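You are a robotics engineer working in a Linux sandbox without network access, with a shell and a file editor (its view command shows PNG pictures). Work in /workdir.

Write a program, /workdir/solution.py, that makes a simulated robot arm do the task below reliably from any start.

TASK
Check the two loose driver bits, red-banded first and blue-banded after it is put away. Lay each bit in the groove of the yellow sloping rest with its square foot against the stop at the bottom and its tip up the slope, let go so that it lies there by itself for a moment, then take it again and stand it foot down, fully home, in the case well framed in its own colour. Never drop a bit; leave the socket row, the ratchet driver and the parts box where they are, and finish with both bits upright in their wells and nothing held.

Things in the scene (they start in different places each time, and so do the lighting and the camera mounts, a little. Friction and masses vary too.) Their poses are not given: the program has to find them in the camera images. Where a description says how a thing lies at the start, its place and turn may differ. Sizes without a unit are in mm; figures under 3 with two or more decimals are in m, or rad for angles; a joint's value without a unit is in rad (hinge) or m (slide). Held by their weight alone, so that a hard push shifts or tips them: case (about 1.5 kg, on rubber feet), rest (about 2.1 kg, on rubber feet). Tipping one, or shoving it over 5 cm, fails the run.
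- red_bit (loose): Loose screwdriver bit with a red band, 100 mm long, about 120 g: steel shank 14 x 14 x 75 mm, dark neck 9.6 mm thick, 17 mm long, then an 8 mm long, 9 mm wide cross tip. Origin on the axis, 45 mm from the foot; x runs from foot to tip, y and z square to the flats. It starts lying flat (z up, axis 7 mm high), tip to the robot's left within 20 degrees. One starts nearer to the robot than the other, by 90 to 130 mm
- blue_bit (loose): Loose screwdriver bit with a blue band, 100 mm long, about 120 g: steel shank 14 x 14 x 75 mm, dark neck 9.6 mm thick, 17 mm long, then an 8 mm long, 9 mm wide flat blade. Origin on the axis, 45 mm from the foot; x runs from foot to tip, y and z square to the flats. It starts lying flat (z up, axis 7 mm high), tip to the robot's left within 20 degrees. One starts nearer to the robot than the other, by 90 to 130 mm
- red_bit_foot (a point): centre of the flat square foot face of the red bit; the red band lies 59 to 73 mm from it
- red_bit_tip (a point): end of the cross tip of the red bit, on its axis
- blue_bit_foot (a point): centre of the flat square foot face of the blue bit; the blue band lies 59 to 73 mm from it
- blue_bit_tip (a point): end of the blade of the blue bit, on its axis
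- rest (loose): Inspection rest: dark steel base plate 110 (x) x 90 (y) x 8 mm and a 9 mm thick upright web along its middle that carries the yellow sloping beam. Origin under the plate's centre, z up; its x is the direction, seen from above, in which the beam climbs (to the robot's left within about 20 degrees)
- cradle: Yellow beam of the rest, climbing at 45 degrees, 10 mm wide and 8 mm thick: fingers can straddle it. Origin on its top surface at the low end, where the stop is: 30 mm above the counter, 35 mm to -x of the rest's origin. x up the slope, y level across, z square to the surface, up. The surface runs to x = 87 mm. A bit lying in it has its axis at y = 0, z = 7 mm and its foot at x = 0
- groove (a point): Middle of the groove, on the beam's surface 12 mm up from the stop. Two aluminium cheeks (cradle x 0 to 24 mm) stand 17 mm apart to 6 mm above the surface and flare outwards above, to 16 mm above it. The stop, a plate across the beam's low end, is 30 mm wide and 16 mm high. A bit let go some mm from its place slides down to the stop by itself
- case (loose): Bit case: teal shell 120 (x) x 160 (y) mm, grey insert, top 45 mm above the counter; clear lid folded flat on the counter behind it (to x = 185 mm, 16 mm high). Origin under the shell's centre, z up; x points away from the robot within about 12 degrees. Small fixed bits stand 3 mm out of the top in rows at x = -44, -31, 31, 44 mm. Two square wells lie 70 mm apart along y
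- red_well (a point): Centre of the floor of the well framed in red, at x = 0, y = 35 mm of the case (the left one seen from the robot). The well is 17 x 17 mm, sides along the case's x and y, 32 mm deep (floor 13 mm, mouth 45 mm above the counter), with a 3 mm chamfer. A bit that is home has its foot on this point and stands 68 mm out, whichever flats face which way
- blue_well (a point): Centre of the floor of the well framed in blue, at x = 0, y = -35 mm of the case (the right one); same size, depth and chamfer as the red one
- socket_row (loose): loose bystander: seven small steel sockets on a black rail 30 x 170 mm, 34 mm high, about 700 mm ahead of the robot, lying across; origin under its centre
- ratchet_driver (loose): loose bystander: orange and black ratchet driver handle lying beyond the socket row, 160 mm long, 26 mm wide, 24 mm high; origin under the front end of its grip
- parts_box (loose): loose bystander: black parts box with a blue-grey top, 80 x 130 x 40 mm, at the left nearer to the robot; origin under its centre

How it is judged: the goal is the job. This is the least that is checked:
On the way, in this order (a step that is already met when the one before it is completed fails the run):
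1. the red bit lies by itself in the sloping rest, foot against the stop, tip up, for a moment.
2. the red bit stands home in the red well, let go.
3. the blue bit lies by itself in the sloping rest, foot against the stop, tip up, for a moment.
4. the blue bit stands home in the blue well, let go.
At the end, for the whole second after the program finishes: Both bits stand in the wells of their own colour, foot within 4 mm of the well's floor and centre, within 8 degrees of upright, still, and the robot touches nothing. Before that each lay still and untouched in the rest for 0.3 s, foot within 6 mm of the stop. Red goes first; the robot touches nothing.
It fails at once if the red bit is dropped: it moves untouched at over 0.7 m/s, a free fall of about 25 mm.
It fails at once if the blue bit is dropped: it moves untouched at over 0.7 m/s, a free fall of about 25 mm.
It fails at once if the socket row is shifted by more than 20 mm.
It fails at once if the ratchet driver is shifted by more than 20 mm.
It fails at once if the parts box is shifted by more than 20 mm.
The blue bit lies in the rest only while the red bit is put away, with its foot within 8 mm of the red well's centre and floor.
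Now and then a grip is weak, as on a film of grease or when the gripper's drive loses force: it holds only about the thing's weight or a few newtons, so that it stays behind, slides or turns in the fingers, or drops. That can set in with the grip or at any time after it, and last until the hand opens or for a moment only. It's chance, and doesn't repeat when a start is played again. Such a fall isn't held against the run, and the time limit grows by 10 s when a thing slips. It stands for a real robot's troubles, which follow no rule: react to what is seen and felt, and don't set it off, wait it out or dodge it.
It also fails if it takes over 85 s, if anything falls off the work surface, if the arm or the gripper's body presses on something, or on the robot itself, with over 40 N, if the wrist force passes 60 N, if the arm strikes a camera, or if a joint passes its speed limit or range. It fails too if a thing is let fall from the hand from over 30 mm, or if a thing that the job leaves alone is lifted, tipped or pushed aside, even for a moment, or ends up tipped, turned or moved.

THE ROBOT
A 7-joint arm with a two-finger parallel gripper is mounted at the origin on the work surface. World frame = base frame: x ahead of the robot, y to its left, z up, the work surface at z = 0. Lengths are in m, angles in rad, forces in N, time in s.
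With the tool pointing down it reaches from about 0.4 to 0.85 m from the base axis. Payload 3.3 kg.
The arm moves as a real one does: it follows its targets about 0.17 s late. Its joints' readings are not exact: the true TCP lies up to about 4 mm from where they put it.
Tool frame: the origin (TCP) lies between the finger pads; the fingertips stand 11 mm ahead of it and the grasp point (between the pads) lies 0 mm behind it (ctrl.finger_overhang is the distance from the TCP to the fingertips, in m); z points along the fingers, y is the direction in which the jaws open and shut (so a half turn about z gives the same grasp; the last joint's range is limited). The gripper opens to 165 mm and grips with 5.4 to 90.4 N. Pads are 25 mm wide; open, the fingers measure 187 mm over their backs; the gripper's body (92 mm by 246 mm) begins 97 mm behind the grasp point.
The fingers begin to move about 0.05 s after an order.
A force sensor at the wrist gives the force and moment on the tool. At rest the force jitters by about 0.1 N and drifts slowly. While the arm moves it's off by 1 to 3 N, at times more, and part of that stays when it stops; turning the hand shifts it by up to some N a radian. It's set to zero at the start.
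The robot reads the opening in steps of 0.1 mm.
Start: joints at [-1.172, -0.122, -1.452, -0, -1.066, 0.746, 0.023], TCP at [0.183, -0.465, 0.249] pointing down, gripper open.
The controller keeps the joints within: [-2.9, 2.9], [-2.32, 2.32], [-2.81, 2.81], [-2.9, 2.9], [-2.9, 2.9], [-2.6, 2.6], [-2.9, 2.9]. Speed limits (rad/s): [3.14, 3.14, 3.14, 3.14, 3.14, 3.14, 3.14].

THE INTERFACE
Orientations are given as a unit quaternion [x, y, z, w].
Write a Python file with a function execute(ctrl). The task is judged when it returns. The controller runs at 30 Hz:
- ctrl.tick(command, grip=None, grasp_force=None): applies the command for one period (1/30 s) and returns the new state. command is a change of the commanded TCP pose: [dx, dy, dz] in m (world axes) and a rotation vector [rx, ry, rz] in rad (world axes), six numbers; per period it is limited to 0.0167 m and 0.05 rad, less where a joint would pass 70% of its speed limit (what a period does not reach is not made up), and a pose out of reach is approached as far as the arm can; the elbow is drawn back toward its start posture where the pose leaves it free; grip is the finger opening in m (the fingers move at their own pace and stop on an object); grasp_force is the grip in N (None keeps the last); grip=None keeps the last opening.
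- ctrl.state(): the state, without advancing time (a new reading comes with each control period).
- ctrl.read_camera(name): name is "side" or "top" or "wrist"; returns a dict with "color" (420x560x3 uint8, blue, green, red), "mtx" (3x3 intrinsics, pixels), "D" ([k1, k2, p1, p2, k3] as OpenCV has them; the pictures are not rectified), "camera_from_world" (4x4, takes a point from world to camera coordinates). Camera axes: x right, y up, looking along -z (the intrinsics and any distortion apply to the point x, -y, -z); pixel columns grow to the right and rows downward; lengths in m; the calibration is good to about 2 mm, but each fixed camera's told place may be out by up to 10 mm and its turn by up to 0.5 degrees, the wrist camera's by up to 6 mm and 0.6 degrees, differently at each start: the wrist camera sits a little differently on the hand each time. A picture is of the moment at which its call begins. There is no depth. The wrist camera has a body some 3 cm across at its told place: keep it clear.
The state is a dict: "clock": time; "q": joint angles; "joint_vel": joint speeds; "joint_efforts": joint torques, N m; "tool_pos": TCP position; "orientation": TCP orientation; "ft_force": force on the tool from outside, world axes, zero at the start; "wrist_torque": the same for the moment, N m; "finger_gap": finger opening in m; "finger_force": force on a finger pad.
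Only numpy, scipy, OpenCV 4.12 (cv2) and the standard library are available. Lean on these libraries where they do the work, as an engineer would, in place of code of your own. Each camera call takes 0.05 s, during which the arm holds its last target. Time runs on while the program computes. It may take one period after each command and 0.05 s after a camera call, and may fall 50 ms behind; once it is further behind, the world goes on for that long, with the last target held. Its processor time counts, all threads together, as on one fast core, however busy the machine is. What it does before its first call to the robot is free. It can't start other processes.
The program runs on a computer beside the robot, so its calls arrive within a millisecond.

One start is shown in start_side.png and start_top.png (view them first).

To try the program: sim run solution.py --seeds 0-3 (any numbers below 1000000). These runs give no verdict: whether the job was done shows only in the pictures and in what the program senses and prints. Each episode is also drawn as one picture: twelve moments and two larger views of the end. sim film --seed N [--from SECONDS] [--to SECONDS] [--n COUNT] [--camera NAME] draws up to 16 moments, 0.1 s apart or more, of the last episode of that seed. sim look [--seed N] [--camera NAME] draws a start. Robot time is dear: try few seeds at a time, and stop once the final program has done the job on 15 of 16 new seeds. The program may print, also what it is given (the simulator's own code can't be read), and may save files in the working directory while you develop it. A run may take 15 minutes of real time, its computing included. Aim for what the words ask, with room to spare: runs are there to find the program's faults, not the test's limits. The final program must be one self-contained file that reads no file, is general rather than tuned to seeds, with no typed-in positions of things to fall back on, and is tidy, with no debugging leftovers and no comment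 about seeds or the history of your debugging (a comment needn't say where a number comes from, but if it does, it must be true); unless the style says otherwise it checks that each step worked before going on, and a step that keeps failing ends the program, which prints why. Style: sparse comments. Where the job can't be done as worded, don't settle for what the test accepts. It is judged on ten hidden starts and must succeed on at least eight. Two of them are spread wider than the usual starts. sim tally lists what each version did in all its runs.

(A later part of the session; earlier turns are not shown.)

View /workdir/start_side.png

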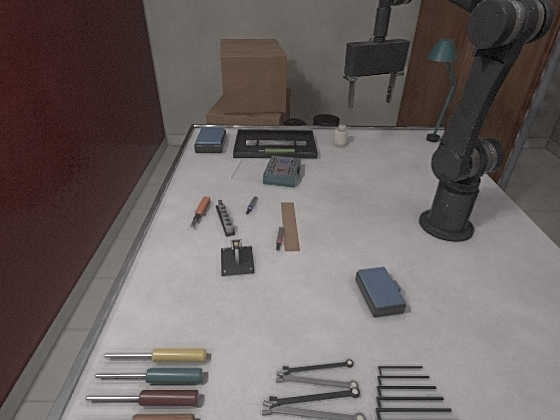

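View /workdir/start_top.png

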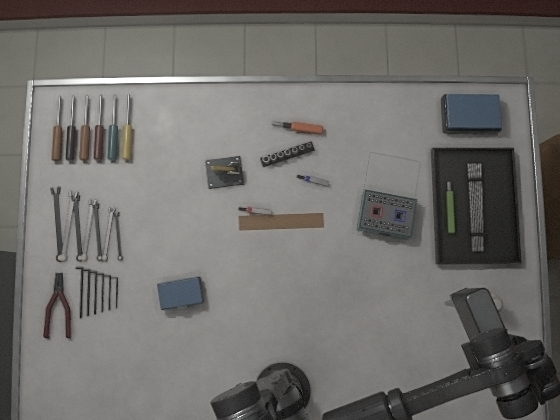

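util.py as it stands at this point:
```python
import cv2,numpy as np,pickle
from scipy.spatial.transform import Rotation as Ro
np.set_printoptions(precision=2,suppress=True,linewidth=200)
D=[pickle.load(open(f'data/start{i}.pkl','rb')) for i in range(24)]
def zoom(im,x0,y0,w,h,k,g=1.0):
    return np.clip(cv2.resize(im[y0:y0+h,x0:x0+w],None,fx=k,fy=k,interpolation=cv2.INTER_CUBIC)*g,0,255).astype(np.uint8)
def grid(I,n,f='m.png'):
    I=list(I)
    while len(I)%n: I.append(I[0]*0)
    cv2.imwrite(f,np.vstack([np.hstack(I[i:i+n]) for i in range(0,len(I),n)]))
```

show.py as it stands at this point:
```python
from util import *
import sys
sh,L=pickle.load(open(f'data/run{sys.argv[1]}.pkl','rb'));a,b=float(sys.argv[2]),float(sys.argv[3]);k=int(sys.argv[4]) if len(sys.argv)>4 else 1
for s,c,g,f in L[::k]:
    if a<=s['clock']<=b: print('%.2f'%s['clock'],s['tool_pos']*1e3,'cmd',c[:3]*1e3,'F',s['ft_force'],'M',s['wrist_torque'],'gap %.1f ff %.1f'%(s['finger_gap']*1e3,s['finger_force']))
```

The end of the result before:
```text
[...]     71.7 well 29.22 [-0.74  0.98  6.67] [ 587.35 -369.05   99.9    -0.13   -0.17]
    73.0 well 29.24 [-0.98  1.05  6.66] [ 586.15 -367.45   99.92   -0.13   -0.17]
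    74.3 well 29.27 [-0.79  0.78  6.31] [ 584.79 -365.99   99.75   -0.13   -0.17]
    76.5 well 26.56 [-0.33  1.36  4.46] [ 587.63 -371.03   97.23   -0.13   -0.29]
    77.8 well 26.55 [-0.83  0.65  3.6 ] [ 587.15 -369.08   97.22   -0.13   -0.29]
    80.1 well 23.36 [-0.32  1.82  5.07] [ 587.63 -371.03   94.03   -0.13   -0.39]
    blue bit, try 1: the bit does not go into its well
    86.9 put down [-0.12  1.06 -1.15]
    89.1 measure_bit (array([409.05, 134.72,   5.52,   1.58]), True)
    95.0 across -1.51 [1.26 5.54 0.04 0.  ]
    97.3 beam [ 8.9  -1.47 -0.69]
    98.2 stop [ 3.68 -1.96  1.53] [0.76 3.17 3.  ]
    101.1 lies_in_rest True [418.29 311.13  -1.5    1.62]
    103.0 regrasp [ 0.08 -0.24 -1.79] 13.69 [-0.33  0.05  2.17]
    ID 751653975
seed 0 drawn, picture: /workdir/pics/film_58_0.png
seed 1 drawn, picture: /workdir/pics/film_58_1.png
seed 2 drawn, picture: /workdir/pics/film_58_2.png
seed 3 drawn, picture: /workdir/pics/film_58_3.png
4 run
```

```bash
cd /workdir; sim film --seed 3 --from 47 --to 68 --n 16 --camera wrist; python3 -c "
from util import *
for k in range(4):
  sh,L=pickle.load(open(f'data/run{k}.pkl','rb'))
  print(k,[(round(s['clock'],1),round(s['finger_force']),round(s['finger_gap']*1e3,1)) for i,(s,c,g,f) in enumerate(L) if g==0 and i%3==0 and L[i-12][2]==0 and L[i-12][3]==f and abs(s['finger_force']-f)>1])
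"; python3 show.py 3 15.5 17.2 2
```

View /workdir/pics/part_0_3.png

```text
picture: /workdir/pics/part_1_3.png
0 []
1 []
2 [(10.0, 21, 13.9), (10.1, 21, 13.9), (10.2, 21, 13.9), (10.3, 21, 13.9), (10.4, 21, 13.9), (10.5, 21, 13.9), (10.6, 21, 13.9), (10.7, 21, 13.9), (10.8, 21, 13.9), (10.9, 21, 13.9), (11.0, 21, 13.9), (11.1, 21, 13.9), (11.2, 21, 13.9), (11.3, 21, 13.9), (11.4, 21, 13.9), (11.5, 21, 13.9), (11.6, 21, 13.9), (11.7, 21, 13.9), (11.8, 21, 13.9), (11.9, 21, 13.9), (12.0, 21, 13.9), (12.1, 21, 13.9), (12.2, 21, 13.9), (12.3, 21, 13.9), (12.4, 21, 13.9), (12.5, 21, 13.9), (12.6, 21, 13.9), (12.7, 21, 13.9), (12.8, 21, 13.9), (12.9, 21, 13.9), (13.0, 21, 13.9), (13.1, 21, 13.9), (13.2, 21, 13.9), (13.3, 21, 13.9), (13.4, 21, 13.9), (13.5, 21, 13.9), (13.6, 21, 13.9), (13.7, 21, 13.9), (13.8, 21, 13.9), (13.9, 21, 13.9), (14.0, 21, 13.9), (14.1, 21, 13.9), (14.2, 21, 13.9), (14.3, 21, 13.9), (14.4, 21, 13.9), (14.5, 21, 13.9), (14.6, 21, 13.9), (14.7, 21, 13.9), (14.8, 21, 13.9), (14.9, 21, 13.9)]
3 []
15.55 [420.04 306.09  73.41] cmd [ 0.01 -0.14  0.14] F [-1.71 -7.14  7.33] M [-0.96  0.34  0.39] gap 13.7 ff 50.0
15.62 [420.03 306.05  73.42] cmd [ 0.01 -0.14  0.14] F [-1.13 -5.09  5.62] M [-0.96  0.22  0.26] gap 13.7 ff 50.0
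15.68 [420.03 306.01  73.43] cmd [ 0.01 -0.14  0.14] F [-0.62 -3.1   3.46] M [-0.93  0.11  0.15] gap 13.7 ff 50.0
15.75 [420.05 305.87  73.36] cmd [ 0.02 -0.48 -0.35] F [ 0.24 -0.89 -0.44] M [-1.22 -0.05 -0.  ] gap 13.7 ff 50.0
15.82 [420.12 305.57  73.38] cmd [ 0.02 -0.42 -0.42] F [ 0.02 -0.31 -1.3 ] M [-1.32 -0.06 -0.01] gap 13.7 ff 50.0
15.88 [420.11 305.17  73.44] cmd [ 0.02 -0.42 -0.42] F [ 0.13 -0.43 -1.25] M [-1.32 -0.06 -0.  ] gap 13.7 ff 50.0
15.95 [420.12 304.62  73.46] cmd [ 0.02 -0.42 -0.42] F [ 0.15 -0.32 -1.11] M [-1.32 -0.06  0.01] gap 13.7 ff 50.0
16.02 [420.24 303.9   73.31] cmd [ 0.02 -0.42 -0.42] F [-0.   -0.64 -1.28] M [-1.32 -0.08 -0.01] gap 13.7 ff 50.0
16.08 [420.33 303.08  72.85] cmd [ 0.02 -0.42 -0.42] F [ 0.04 -0.09 -1.73] M [-1.31 -0.05 -0.02] gap 13.7 ff 50.0
16.15 [420.24 302.06  72.04] cmd [ 0.02 -0.42 -0.42] F [ 0.02 -0.14 -1.31] M [-1.34 -0.05  0.  ] gap 13.7 ff 50.0
16.22 [420.26 300.81  71.02] cmd [ 0.02 -0.42 -0.42] F [ 0.34 -0.39 -0.98] M [-1.32 -0.04  0.  ] gap 13.7 ff 50.0
16.28 [420.1  300.51  70.94] cmd [-0.16  3.73  3.73] F [0.6  4.36 2.81] M [ 0.17 -0.11 -0.07] gap 13.7 ff 50.0
16.35 [420.15 300.5   70.97] cmd [0. 0. 0.] F [0.83 4.12 2.22] M [ 0.02 -0.17 -0.15] gap 13.7 ff 50.0
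16.42 [420.17 300.61  70.9 ] cmd [-0.01  0.14  0.14] F [1.49 2.2  2.23] M [-0.35 -0.37 -0.26] gap 13.7 ff 50.0
16.48 [419.98 300.74  70.79] cmd [-0.01  0.14  0.14] F [1.34 1.66 1.7 ] M [-0.53 -0.25 -0.18] gap 13.7 ff 50.0
16.55 [419.92 300.81  70.72] cmd [-0.01  0.14  0.14] F [1.17 1.37 1.28] M [-0.64 -0.24 -0.17] gap 13.7 ff 50.0
16.62 [419.86 300.87  70.69] cmd [-0.01  0.14  0.14] F [0.88 1.12 0.54] M [-0.8  -0.21 -0.14] gap 13.7 ff 50.0
16.68 [419.61 300.95  70.65] cmd [-0.01  0.14  0.14] F [ 0.66  0.27 -0.59] M [-1.08 -0.15 -0.06] gap 13.7 ff 50.0
16.75 [419.25 301.04  70.62] cmd [0. 0. 0.] F [ 0.48 -0.51 -1.53] M [-1.38 -0.15 -0.04] gap 13.7 ff 50.0
16.82 [419.08 301.25  70.93] cmd [0. 0. 0.] F [-0.05 -0.5   0.06] M [-1.1  -0.06 -0.  ] gap 19.4 ff 0.0
16.88 [418.84 301.54  71.18] cmd [0. 0. 0.] F [-0.06 -0.24 -0.39] M [-1.1  -0.03  0.01] gap 30.0 ff 0.0
16.95 [418.83 301.77  71.47] cmd [0. 0. 0.] F [-0.16  0.01  0.11] M [-1.11 -0.07  0.02] gap 33.0 ff 0.0
17.02 [419.06 301.9   71.75] cmd [ 0.02 -0.5   0.5 ] F [ 0.15 -0.12  0.17] M [-1.12 -0.04  0.  ] gap 33.8 ff 0.0
17.08 [419.28 301.94  72.14] cmd [ 0.1  -2.22  2.22] F [ 0.26 -0.03 -0.26] M [-1.14 -0.05 -0.02] gap 33.9 ff 0.0
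17.15 [419.44 301.51  73.64] cmd [ 0.13 -2.96  2.97] F [ 0.14  0.53 -1.28] M [-1.11 -0.04  0.01] gap 34.0 ff 0.0
```

```text
The path /workdir/pics/part_0_3.png does not exist. Please provide a valid path.
```

View /workdir/pics/part_1_3.png

```bash
cd /workdir; python3 -c "
from util import *
I=[]
for k in range(4):
    sh,L=pickle.load(open(f'data/run{k}.pkl','rb'))
    g=[x for n,x,s in sh if s['finger_gap']<.016][:4]
    I+=[zoom(x['color'],170,70,150,220,3,1.3) for x in g]
grid(I,4)"
```

View /workdir/m.png

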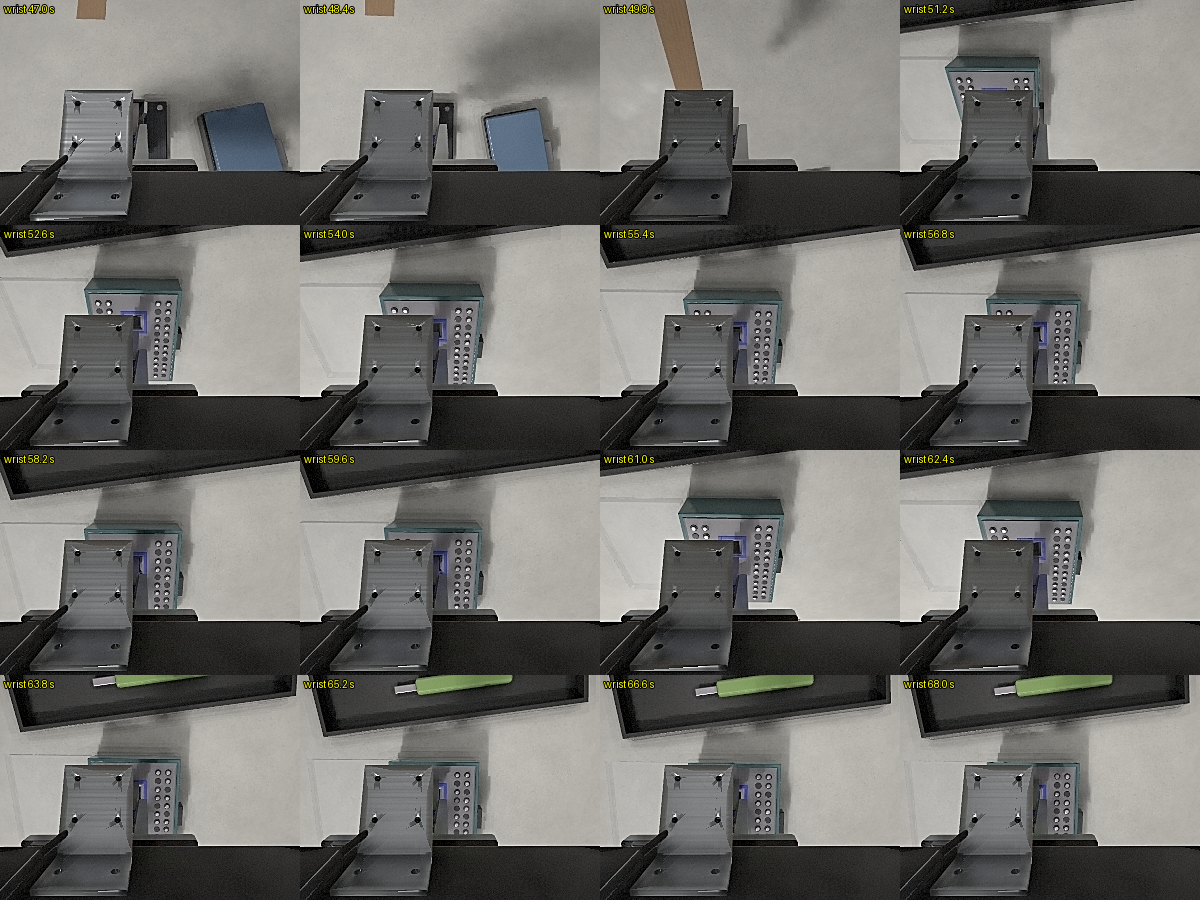

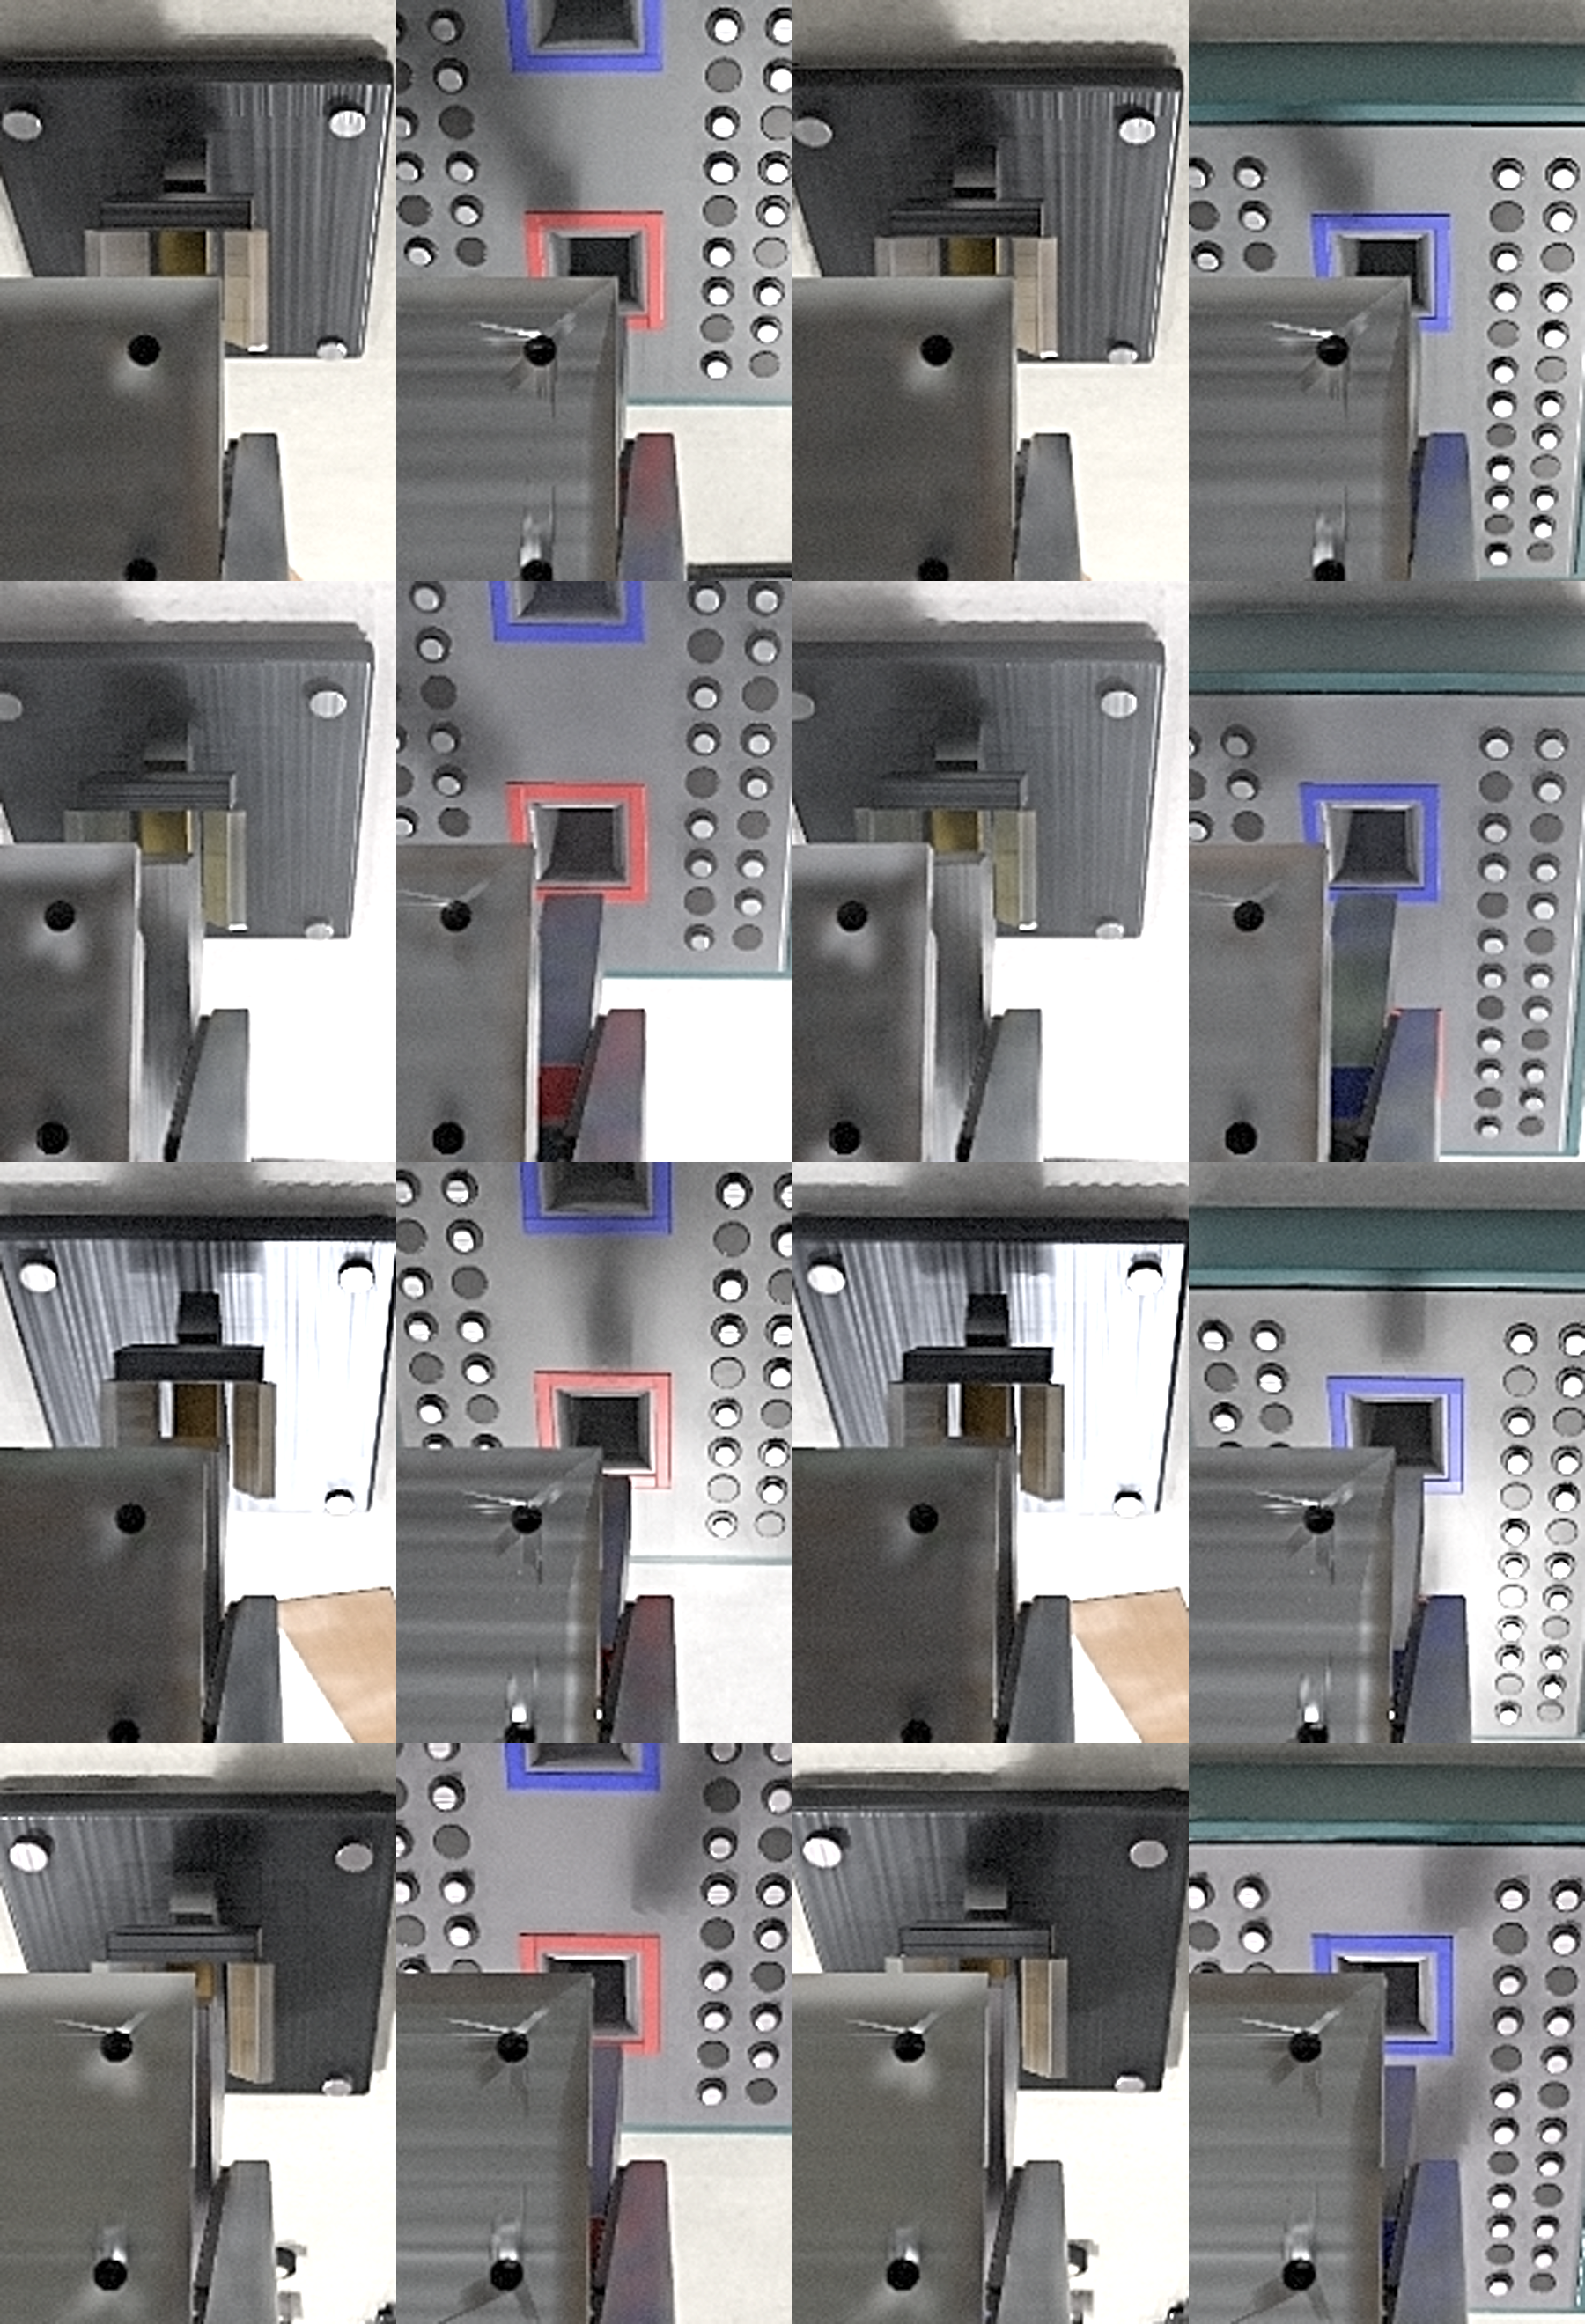

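```bash
cd /workdir; sim film --seed 3 --from 53.9 --to 60.3 --n 4 --camera wrist; python3 show.py 3 53.6 60 4; python3 show.py 3 46.6 49 3
```

View /workdir/pics/part_2_3.png

```text
picture: /workdir/pics/part_2_3.png
53.63 [ 587.58 -369.71  100.5 ] cmd [0.  0.  0.2] F [-0.11 -0.23  6.97] M [0.09 0.15 0.07] gap 13.7 ff 50.0
53.77 [ 587.55 -369.73  100.5 ] cmd [0.  0.  0.2] F [ 0.07 -0.15  6.92] M [0.11 0.08 0.04] gap 13.7 ff 50.0
53.90 [ 587.56 -369.73  100.5 ] cmd [0.  0.  0.2] F [ 0.07 -0.42  6.98] M [0.12 0.09 0.02] gap 13.7 ff 50.0
54.03 [ 587.56 -369.74  100.52] cmd [0.  0.  0.2] F [ 0.03 -0.07  5.96] M [0.04 0.04 0.04] gap 13.7 ff 50.0
54.17 [ 587.56 -369.69  100.63] cmd [0.  0.  1.8] F [ 0.3  -0.3   2.81] M [-0.33  0.02 -0.03] gap 13.7 ff 50.0
54.30 [ 586.96 -369.21  102.55] cmd [0. 0. 0.] F [ 0.42 -0.32 -1.27] M [-0.67  0.12 -0.  ] gap 13.7 ff 50.0
54.43 [ 586.12 -370.47  105.99] cmd [0. 0. 0.] F [ 0.63  0.9  -2.72] M [-0.59  0.1   0.01] gap 13.7 ff 50.0
54.57 [ 586.43 -372.2   109.13] cmd [0. 0. 0.] F [ 0.07 -0.64 -1.09] M [-0.64  0.09  0.  ] gap 13.7 ff 50.0
54.70 [ 588.32 -368.32  110.74] cmd [0. 0. 0.] F [ 0.38 -0.1  -1.24] M [-0.56  0.11  0.01] gap 13.7 ff 50.0
54.83 [ 588.83 -367.    110.82] cmd [0. 0. 0.] F [-1.09 -2.04 -1.84] M [-0.77  0.29  0.05] gap 13.7 ff 50.0
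54.97 [ 587.46 -369.22  110.06] cmd [ 0.    0.   -0.73] F [ 0.46 -0.25 -1.09] M [-0.51  0.07  0.01] gap 13.7 ff 50.0
55.10 [ 586.99 -370.36  109.2 ] cmd [ 0.    0.   -0.73] F [ 0.15  0.3  -1.09] M [-0.49  0.08 -0.01] gap 13.7 ff 50.0
55.23 [ 586.84 -370.87  107.46] cmd [ 0.    0.   -0.73] F [ 0.47 -0.21 -1.06] M [-0.45  0.05 -0.01] gap 13.7 ff 50.0
55.37 [ 587.17 -370.63  105.51] cmd [ 0.    0.   -0.73] F [ 0.21 -0.12 -0.83] M [-0.48  0.05 -0.02] gap 13.7 ff 50.0
55.50 [ 587.5  -370.42  102.95] cmd [ 0.    0.   -0.73] F [ 0.18 -0.21 -1.02] M [-0.48  0.08 -0.  ] gap 13.7 ff 50.0
55.63 [ 587.6  -370.22  100.39] cmd [0.   0.   4.43] F [-0.3  -0.16  6.76] M [0.05 0.16 0.05] gap 13.7 ff 50.0
55.77 [ 587.61 -370.23  100.31] cmd [0.  0.  0.2] F [-0.26 -0.27  7.04] M [0.07 0.14 0.04] gap 13.7 ff 50.0
55.90 [ 587.61 -370.23  100.32] cmd [0.  0.  0.2] F [-0.4  -0.33  6.99] M [0.07 0.15 0.02] gap 13.7 ff 50.0
56.03 [ 587.61 -370.24  100.42] cmd [0.  0.  0.2] F [-0.03 -0.13  5.45] M [-0.03  0.11  0.03] gap 13.7 ff 50.0
56.17 [ 587.56 -370.16  100.72] cmd [0.  0.  0.2] F [ 0.35 -0.67  1.36] M [-0.38  0.03 -0.01] gap 13.7 ff 50.0
56.30 [ 587.1  -369.59  101.06] cmd [0.  0.  1.8] F [ 0.04 -0.12 -1.25] M [-0.48  0.07  0.  ] gap 13.7 ff 50.0
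56.43 [ 586.94 -369.38  103.82] cmd [-0. -0.  0.] F [ 0.48 -0.46 -1.23] M [-0.49  0.07 -0.01] gap 13.7 ff 50.0
56.57 [ 586.86 -369.81  106.57] cmd [-0. -0.  0.] F [-0.96  0.12 -1.6 ] M [-0.5   0.13  0.  ] gap 13.7 ff 50.0
56.70 [ 587.37 -370.41  109.07] cmd [-0. -0.  0.] F [ 0.41 -0.66 -1.07] M [-0.46  0.06 -0.01] gap 13.7 ff 50.0
56.83 [ 588.54 -367.31  110.25] cmd [0. 0. 0.] F [ 0.1  -0.83 -1.31] M [-0.37  0.1  -0.01] gap 13.7 ff 50.0
56.97 [ 589.65 -366.08  110.51] cmd [0. 0. 0.] F [ 0.03 -0.12 -1.11] M [-0.3   0.05  0.  ] gap 13.7 ff 50.0
57.10 [ 588.28 -368.22  109.98] cmd [0. 0. 0.] F [ 0.33 -0.45 -1.35] M [-0.31  0.04 -0.  ] gap 13.7 ff 50.0
57.23 [ 587.82 -369.05  109.68] cmd [ 0.    0.   -0.72] F [ 0.23 -0.09 -0.72] M [-0.3   0.06 -0.01] gap 13.7 ff 50.0
57.37 [ 587.78 -369.4   108.35] cmd [ 0.    0.   -0.72] F [ 0.15  0.   -1.21] M [-0.29  0.03 -0.  ] gap 13.7 ff 50.0
57.50 [ 587.73 -369.64  106.42] cmd [ 0.    0.   -0.72] F [ 0.5  -0.22 -1.3 ] M [-0.29  0.05  0.01] gap 13.7 ff 50.0
57.63 [ 587.82 -369.84  104.38] cmd [ 0.    0.   -0.72] F [ 0.41 -0.21 -1.04] M [-0.27  0.04 -0.02] gap 13.7 ff 50.0
57.77 [ 587.78 -369.86  101.16] cmd [ 0.    0.   -0.72] F [ 0.32 -0.3  -0.81] M [-0.28  0.04 -0.  ] gap 13.7 ff 50.0
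57.90 [ 587.74 -369.73   98.68] cmd [0.   0.   4.11] F [-0.05  0.02  6.44] M [-0.06  0.12  0.01] gap 13.7 ff 50.0
58.03 [ 587.75 -369.73   98.65] cmd [0.  0.  0.2] F [-0.06  0.13  6.87] M [-0.    0.11  0.01] gap 13.7 ff 50.0
58.17 [ 587.76 -369.71   98.65] cmd [0.  0.  0.2] F [-0.13 -0.17  6.97] M [-0.04  0.1  -0.01] gap 13.7 ff 50.0
58.30 [ 587.77 -369.73   98.69] cmd [0.  0.  0.2] F [ 0.07 -0.09  5.75] M [-0.07  0.12  0.02] gap 13.7 ff 50.0
58.43 [ 587.78 -369.79   98.81] cmd [0.  0.  0.2] F [-0.21 -0.11  3.  ] M [-0.13  0.18  0.01] gap 13.7 ff 50.0
58.57 [ 587.36 -369.57   99.14] cmd [0.14 0.99 0.75] F [ 0.5  -0.42 -0.99] M [-0.31  0.05  0.  ] gap 13.7 ff 50.0
58.70 [ 586.69 -369.03   99.67] cmd [0. 0. 0.] F [-0.08 -0.27 -1.17] M [-0.3   0.02  0.01] gap 13.7 ff 50.0
58.83 [ 586.66 -368.73   99.98] cmd [ 0.    0.   -0.72] F [ 0.11 -0.09 -1.22] M [-0.3   0.03  0.  ] gap 13.7 ff 50.0
58.97 [ 587.   -368.38   99.94] cmd [ 0.    0.   -0.72] F [-0.2  -0.22 -1.18] M [-0.28  0.07  0.  ] gap 13.7 ff 50.0
59.10 [ 587.97 -368.45   99.05] cmd [ 0.    0.   -0.72] F [ 0.61 -0.17 -0.94] M [-0.29  0.01 -0.  ] gap 13.7 ff 50.0
59.23 [ 588.09 -368.24   98.25] cmd [0. 0. 0.] F [-0.18 -0.44  4.57] M [-0.17  0.21  0.  ] gap 13.7 ff 50.0
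59.37 [ 588.02 -368.33   98.46] cmd [0.  0.  0.2] F [-0.25 -0.13  3.38] M [-0.1   0.18  0.  ] gap 13.7 ff 50.0
59.50 [ 588.01 -368.34   98.5 ] cmd [0.  0.  0.2] F [-0.22  0.15  2.89] M [-0.09  0.18  0.  ] gap 13.7 ff 50.0
59.63 [ 587.96 -368.29   98.58] cmd [0.  0.  0.2] F [ 0.36 -0.23  1.71] M [-0.26  0.04 -0.01] gap 13.7 ff 50.0
59.77 [ 587.73 -368.23   98.69] cmd [0.  0.  0.2] F [ 0.58 -0.76  0.26] M [-0.31 -0.12 -0.  ] gap 13.7 ff 50.0
59.90 [ 586.69 -367.22   98.91] cmd [0.   0.   1.73] F [ 1.01 -0.46 -2.38] M [-0.35 -0.24 -0.05] gap 13.7 ff 50.0
46.68 [418.67 311.36  71.41] cmd [0. 0. 0.] F [ 0.25 -0.22 -0.3 ] M [ 0.6   0.03 -0.01] gap 34.0 ff 0.0
46.78 [418.65 311.33  71.22] cmd [0. 0. 0.] F [ 0.27 -0.12  0.1 ] M [ 0.6   0.06 -0.02] gap 28.2 ff 0.0
46.88 [418.54 311.28  71.15] cmd [-0.01  0.01  0.01] F [ 0.33 -0.68  0.7 ] M [ 0.45 -0.    0.02] gap 13.9 ff 15.0
46.98 [418.55 311.28  71.15] cmd [0. 0. 0.] F [ 0.22 -0.4   0.93] M [ 0.5   0.05 -0.03] gap 13.7 ff 50.0
47.08 [418.55 311.27  71.15] cmd [-0.    0.    0.03] F [ 0.21 -0.37  1.95] M [ 0.43  0.08 -0.07] gap 13.7 ff 50.0
47.18 [418.55 311.27  71.14] cmd [ 0.   -0.    0.03] F [ 0.16 -0.45  2.12] M [ 0.39  0.09 -0.06] gap 13.7 ff 50.0
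47.28 [418.56 311.27  71.14] cmd [ 0.   -0.1   0.15] F [-0.18 -0.38  2.29] M [ 0.34  0.12 -0.07] gap 13.7 ff 50.0
47.38 [418.55 311.27  71.16] cmd [ 0.03 -0.68  0.97] F [ 0.11 -0.22  0.79] M [ 0.49  0.08 -0.05] gap 13.7 ff 50.0
47.48 [418.43 311.17  71.72] cmd [ 0.05 -1.1   1.58] F [ 0.49 -0.32 -1.68] M [0.75 0.05 0.  ] gap 13.7 ff 50.0
47.58 [417.92 310.27  74.65] cmd [ 0.06 -1.28  1.84] F [ 0.06 -0.09 -2.06] M [0.74 0.04 0.  ] gap 13.7 ff 50.0
47.68 [417.71 308.29  79.43] cmd [ 0.05 -1.18  1.69] F [-0.09  1.09 -1.87] M [0.86 0.06 0.01] gap 13.7 ff 50.0
47.78 [417.62 303.07  85.08] cmd [ 0.04 -0.82  1.17] F [-0.15 -1.17 -1.27] M [ 0.64  0.11 -0.02] gap 13.7 ff 50.0
47.88 [418.51 299.08  89.75] cmd [ 0.01 -0.27  0.39] F [ 0.1   0.28 -1.53] M [ 0.75  0.08 -0.01] gap 13.7 ff 50.0
47.98 [419.53 295.8   92.82] cmd [-0.51  0.    0.39] F [ 0.27 -0.28 -1.71] M [ 0.68  0.04 -0.  ] gap 13.7 ff 50.0
48.08 [419.19 293.91  94.4 ] cmd [-1.48  0.    1.13] F [ 0.6  -0.36 -1.61] M [ 0.68 -0.01  0.02] gap 13.7 ff 50.0
48.18 [415.37 295.63  95.82] cmd [-2.29  0.    1.76] F [-0.98  2.79 -2.14] M [ 0.92  0.21 -0.04] gap 13.7 ff 50.0
48.28 [410.64 295.3   99.31] cmd [-2.88  0.    2.21] F [ 0.55  0.78 -1.28] M [ 0.6  -0.02  0.02] gap 13.7 ff 50.0
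48.38 [403.72 294.78 104.63] cmd [-3.17  0.    2.43] F [ 0.43  0.77 -1.58] M [ 0.44 -0.01  0.  ] gap 13.7 ff 50.0
48.48 [395.09 294.05 111.17] cmd [-3.14  0.    2.41] F [ 1.42  0.84 -1.04] M [ 0.22 -0.01 -0.  ] gap 13.7 ff 50.0
48.58 [385.5  293.26 118.14] cmd [-2.74 -0.21  2.14] F [ 0.27  0.26 -1.07] M [-0.05 -0.04 -0.02] gap 13.7 ff 50.0
48.68 [374.79 291.25 124.79] cmd [-1.68 -1.89  1.63] F [-1.35 -0.72 -1.29] M [-0.29  0.1   0.02] gap 13.7 ff 50.0
48.78 [368.08 287.41 130.36] cmd [-0.41 -3.55  0.95] F [ 0.81 -0.56 -1.8 ] M [-0.55 -0.06 -0.02] gap 13.7 ff 50.0
48.88 [364.54 280.1  134.76] cmd [ 0.98 -5.15  0.17] F [-0.16 -0.38 -1.27] M [-0.61 -0.05 -0.01] gap 13.7 ff 50.0
48.98 [364.21 269.72 137.5 ] cmd [ 1.69 -6.68 -0.1 ] F [-0.51 -1.08 -1.11] M [-0.62  0.06  0.05] gap 13.7 ff 50.0
```

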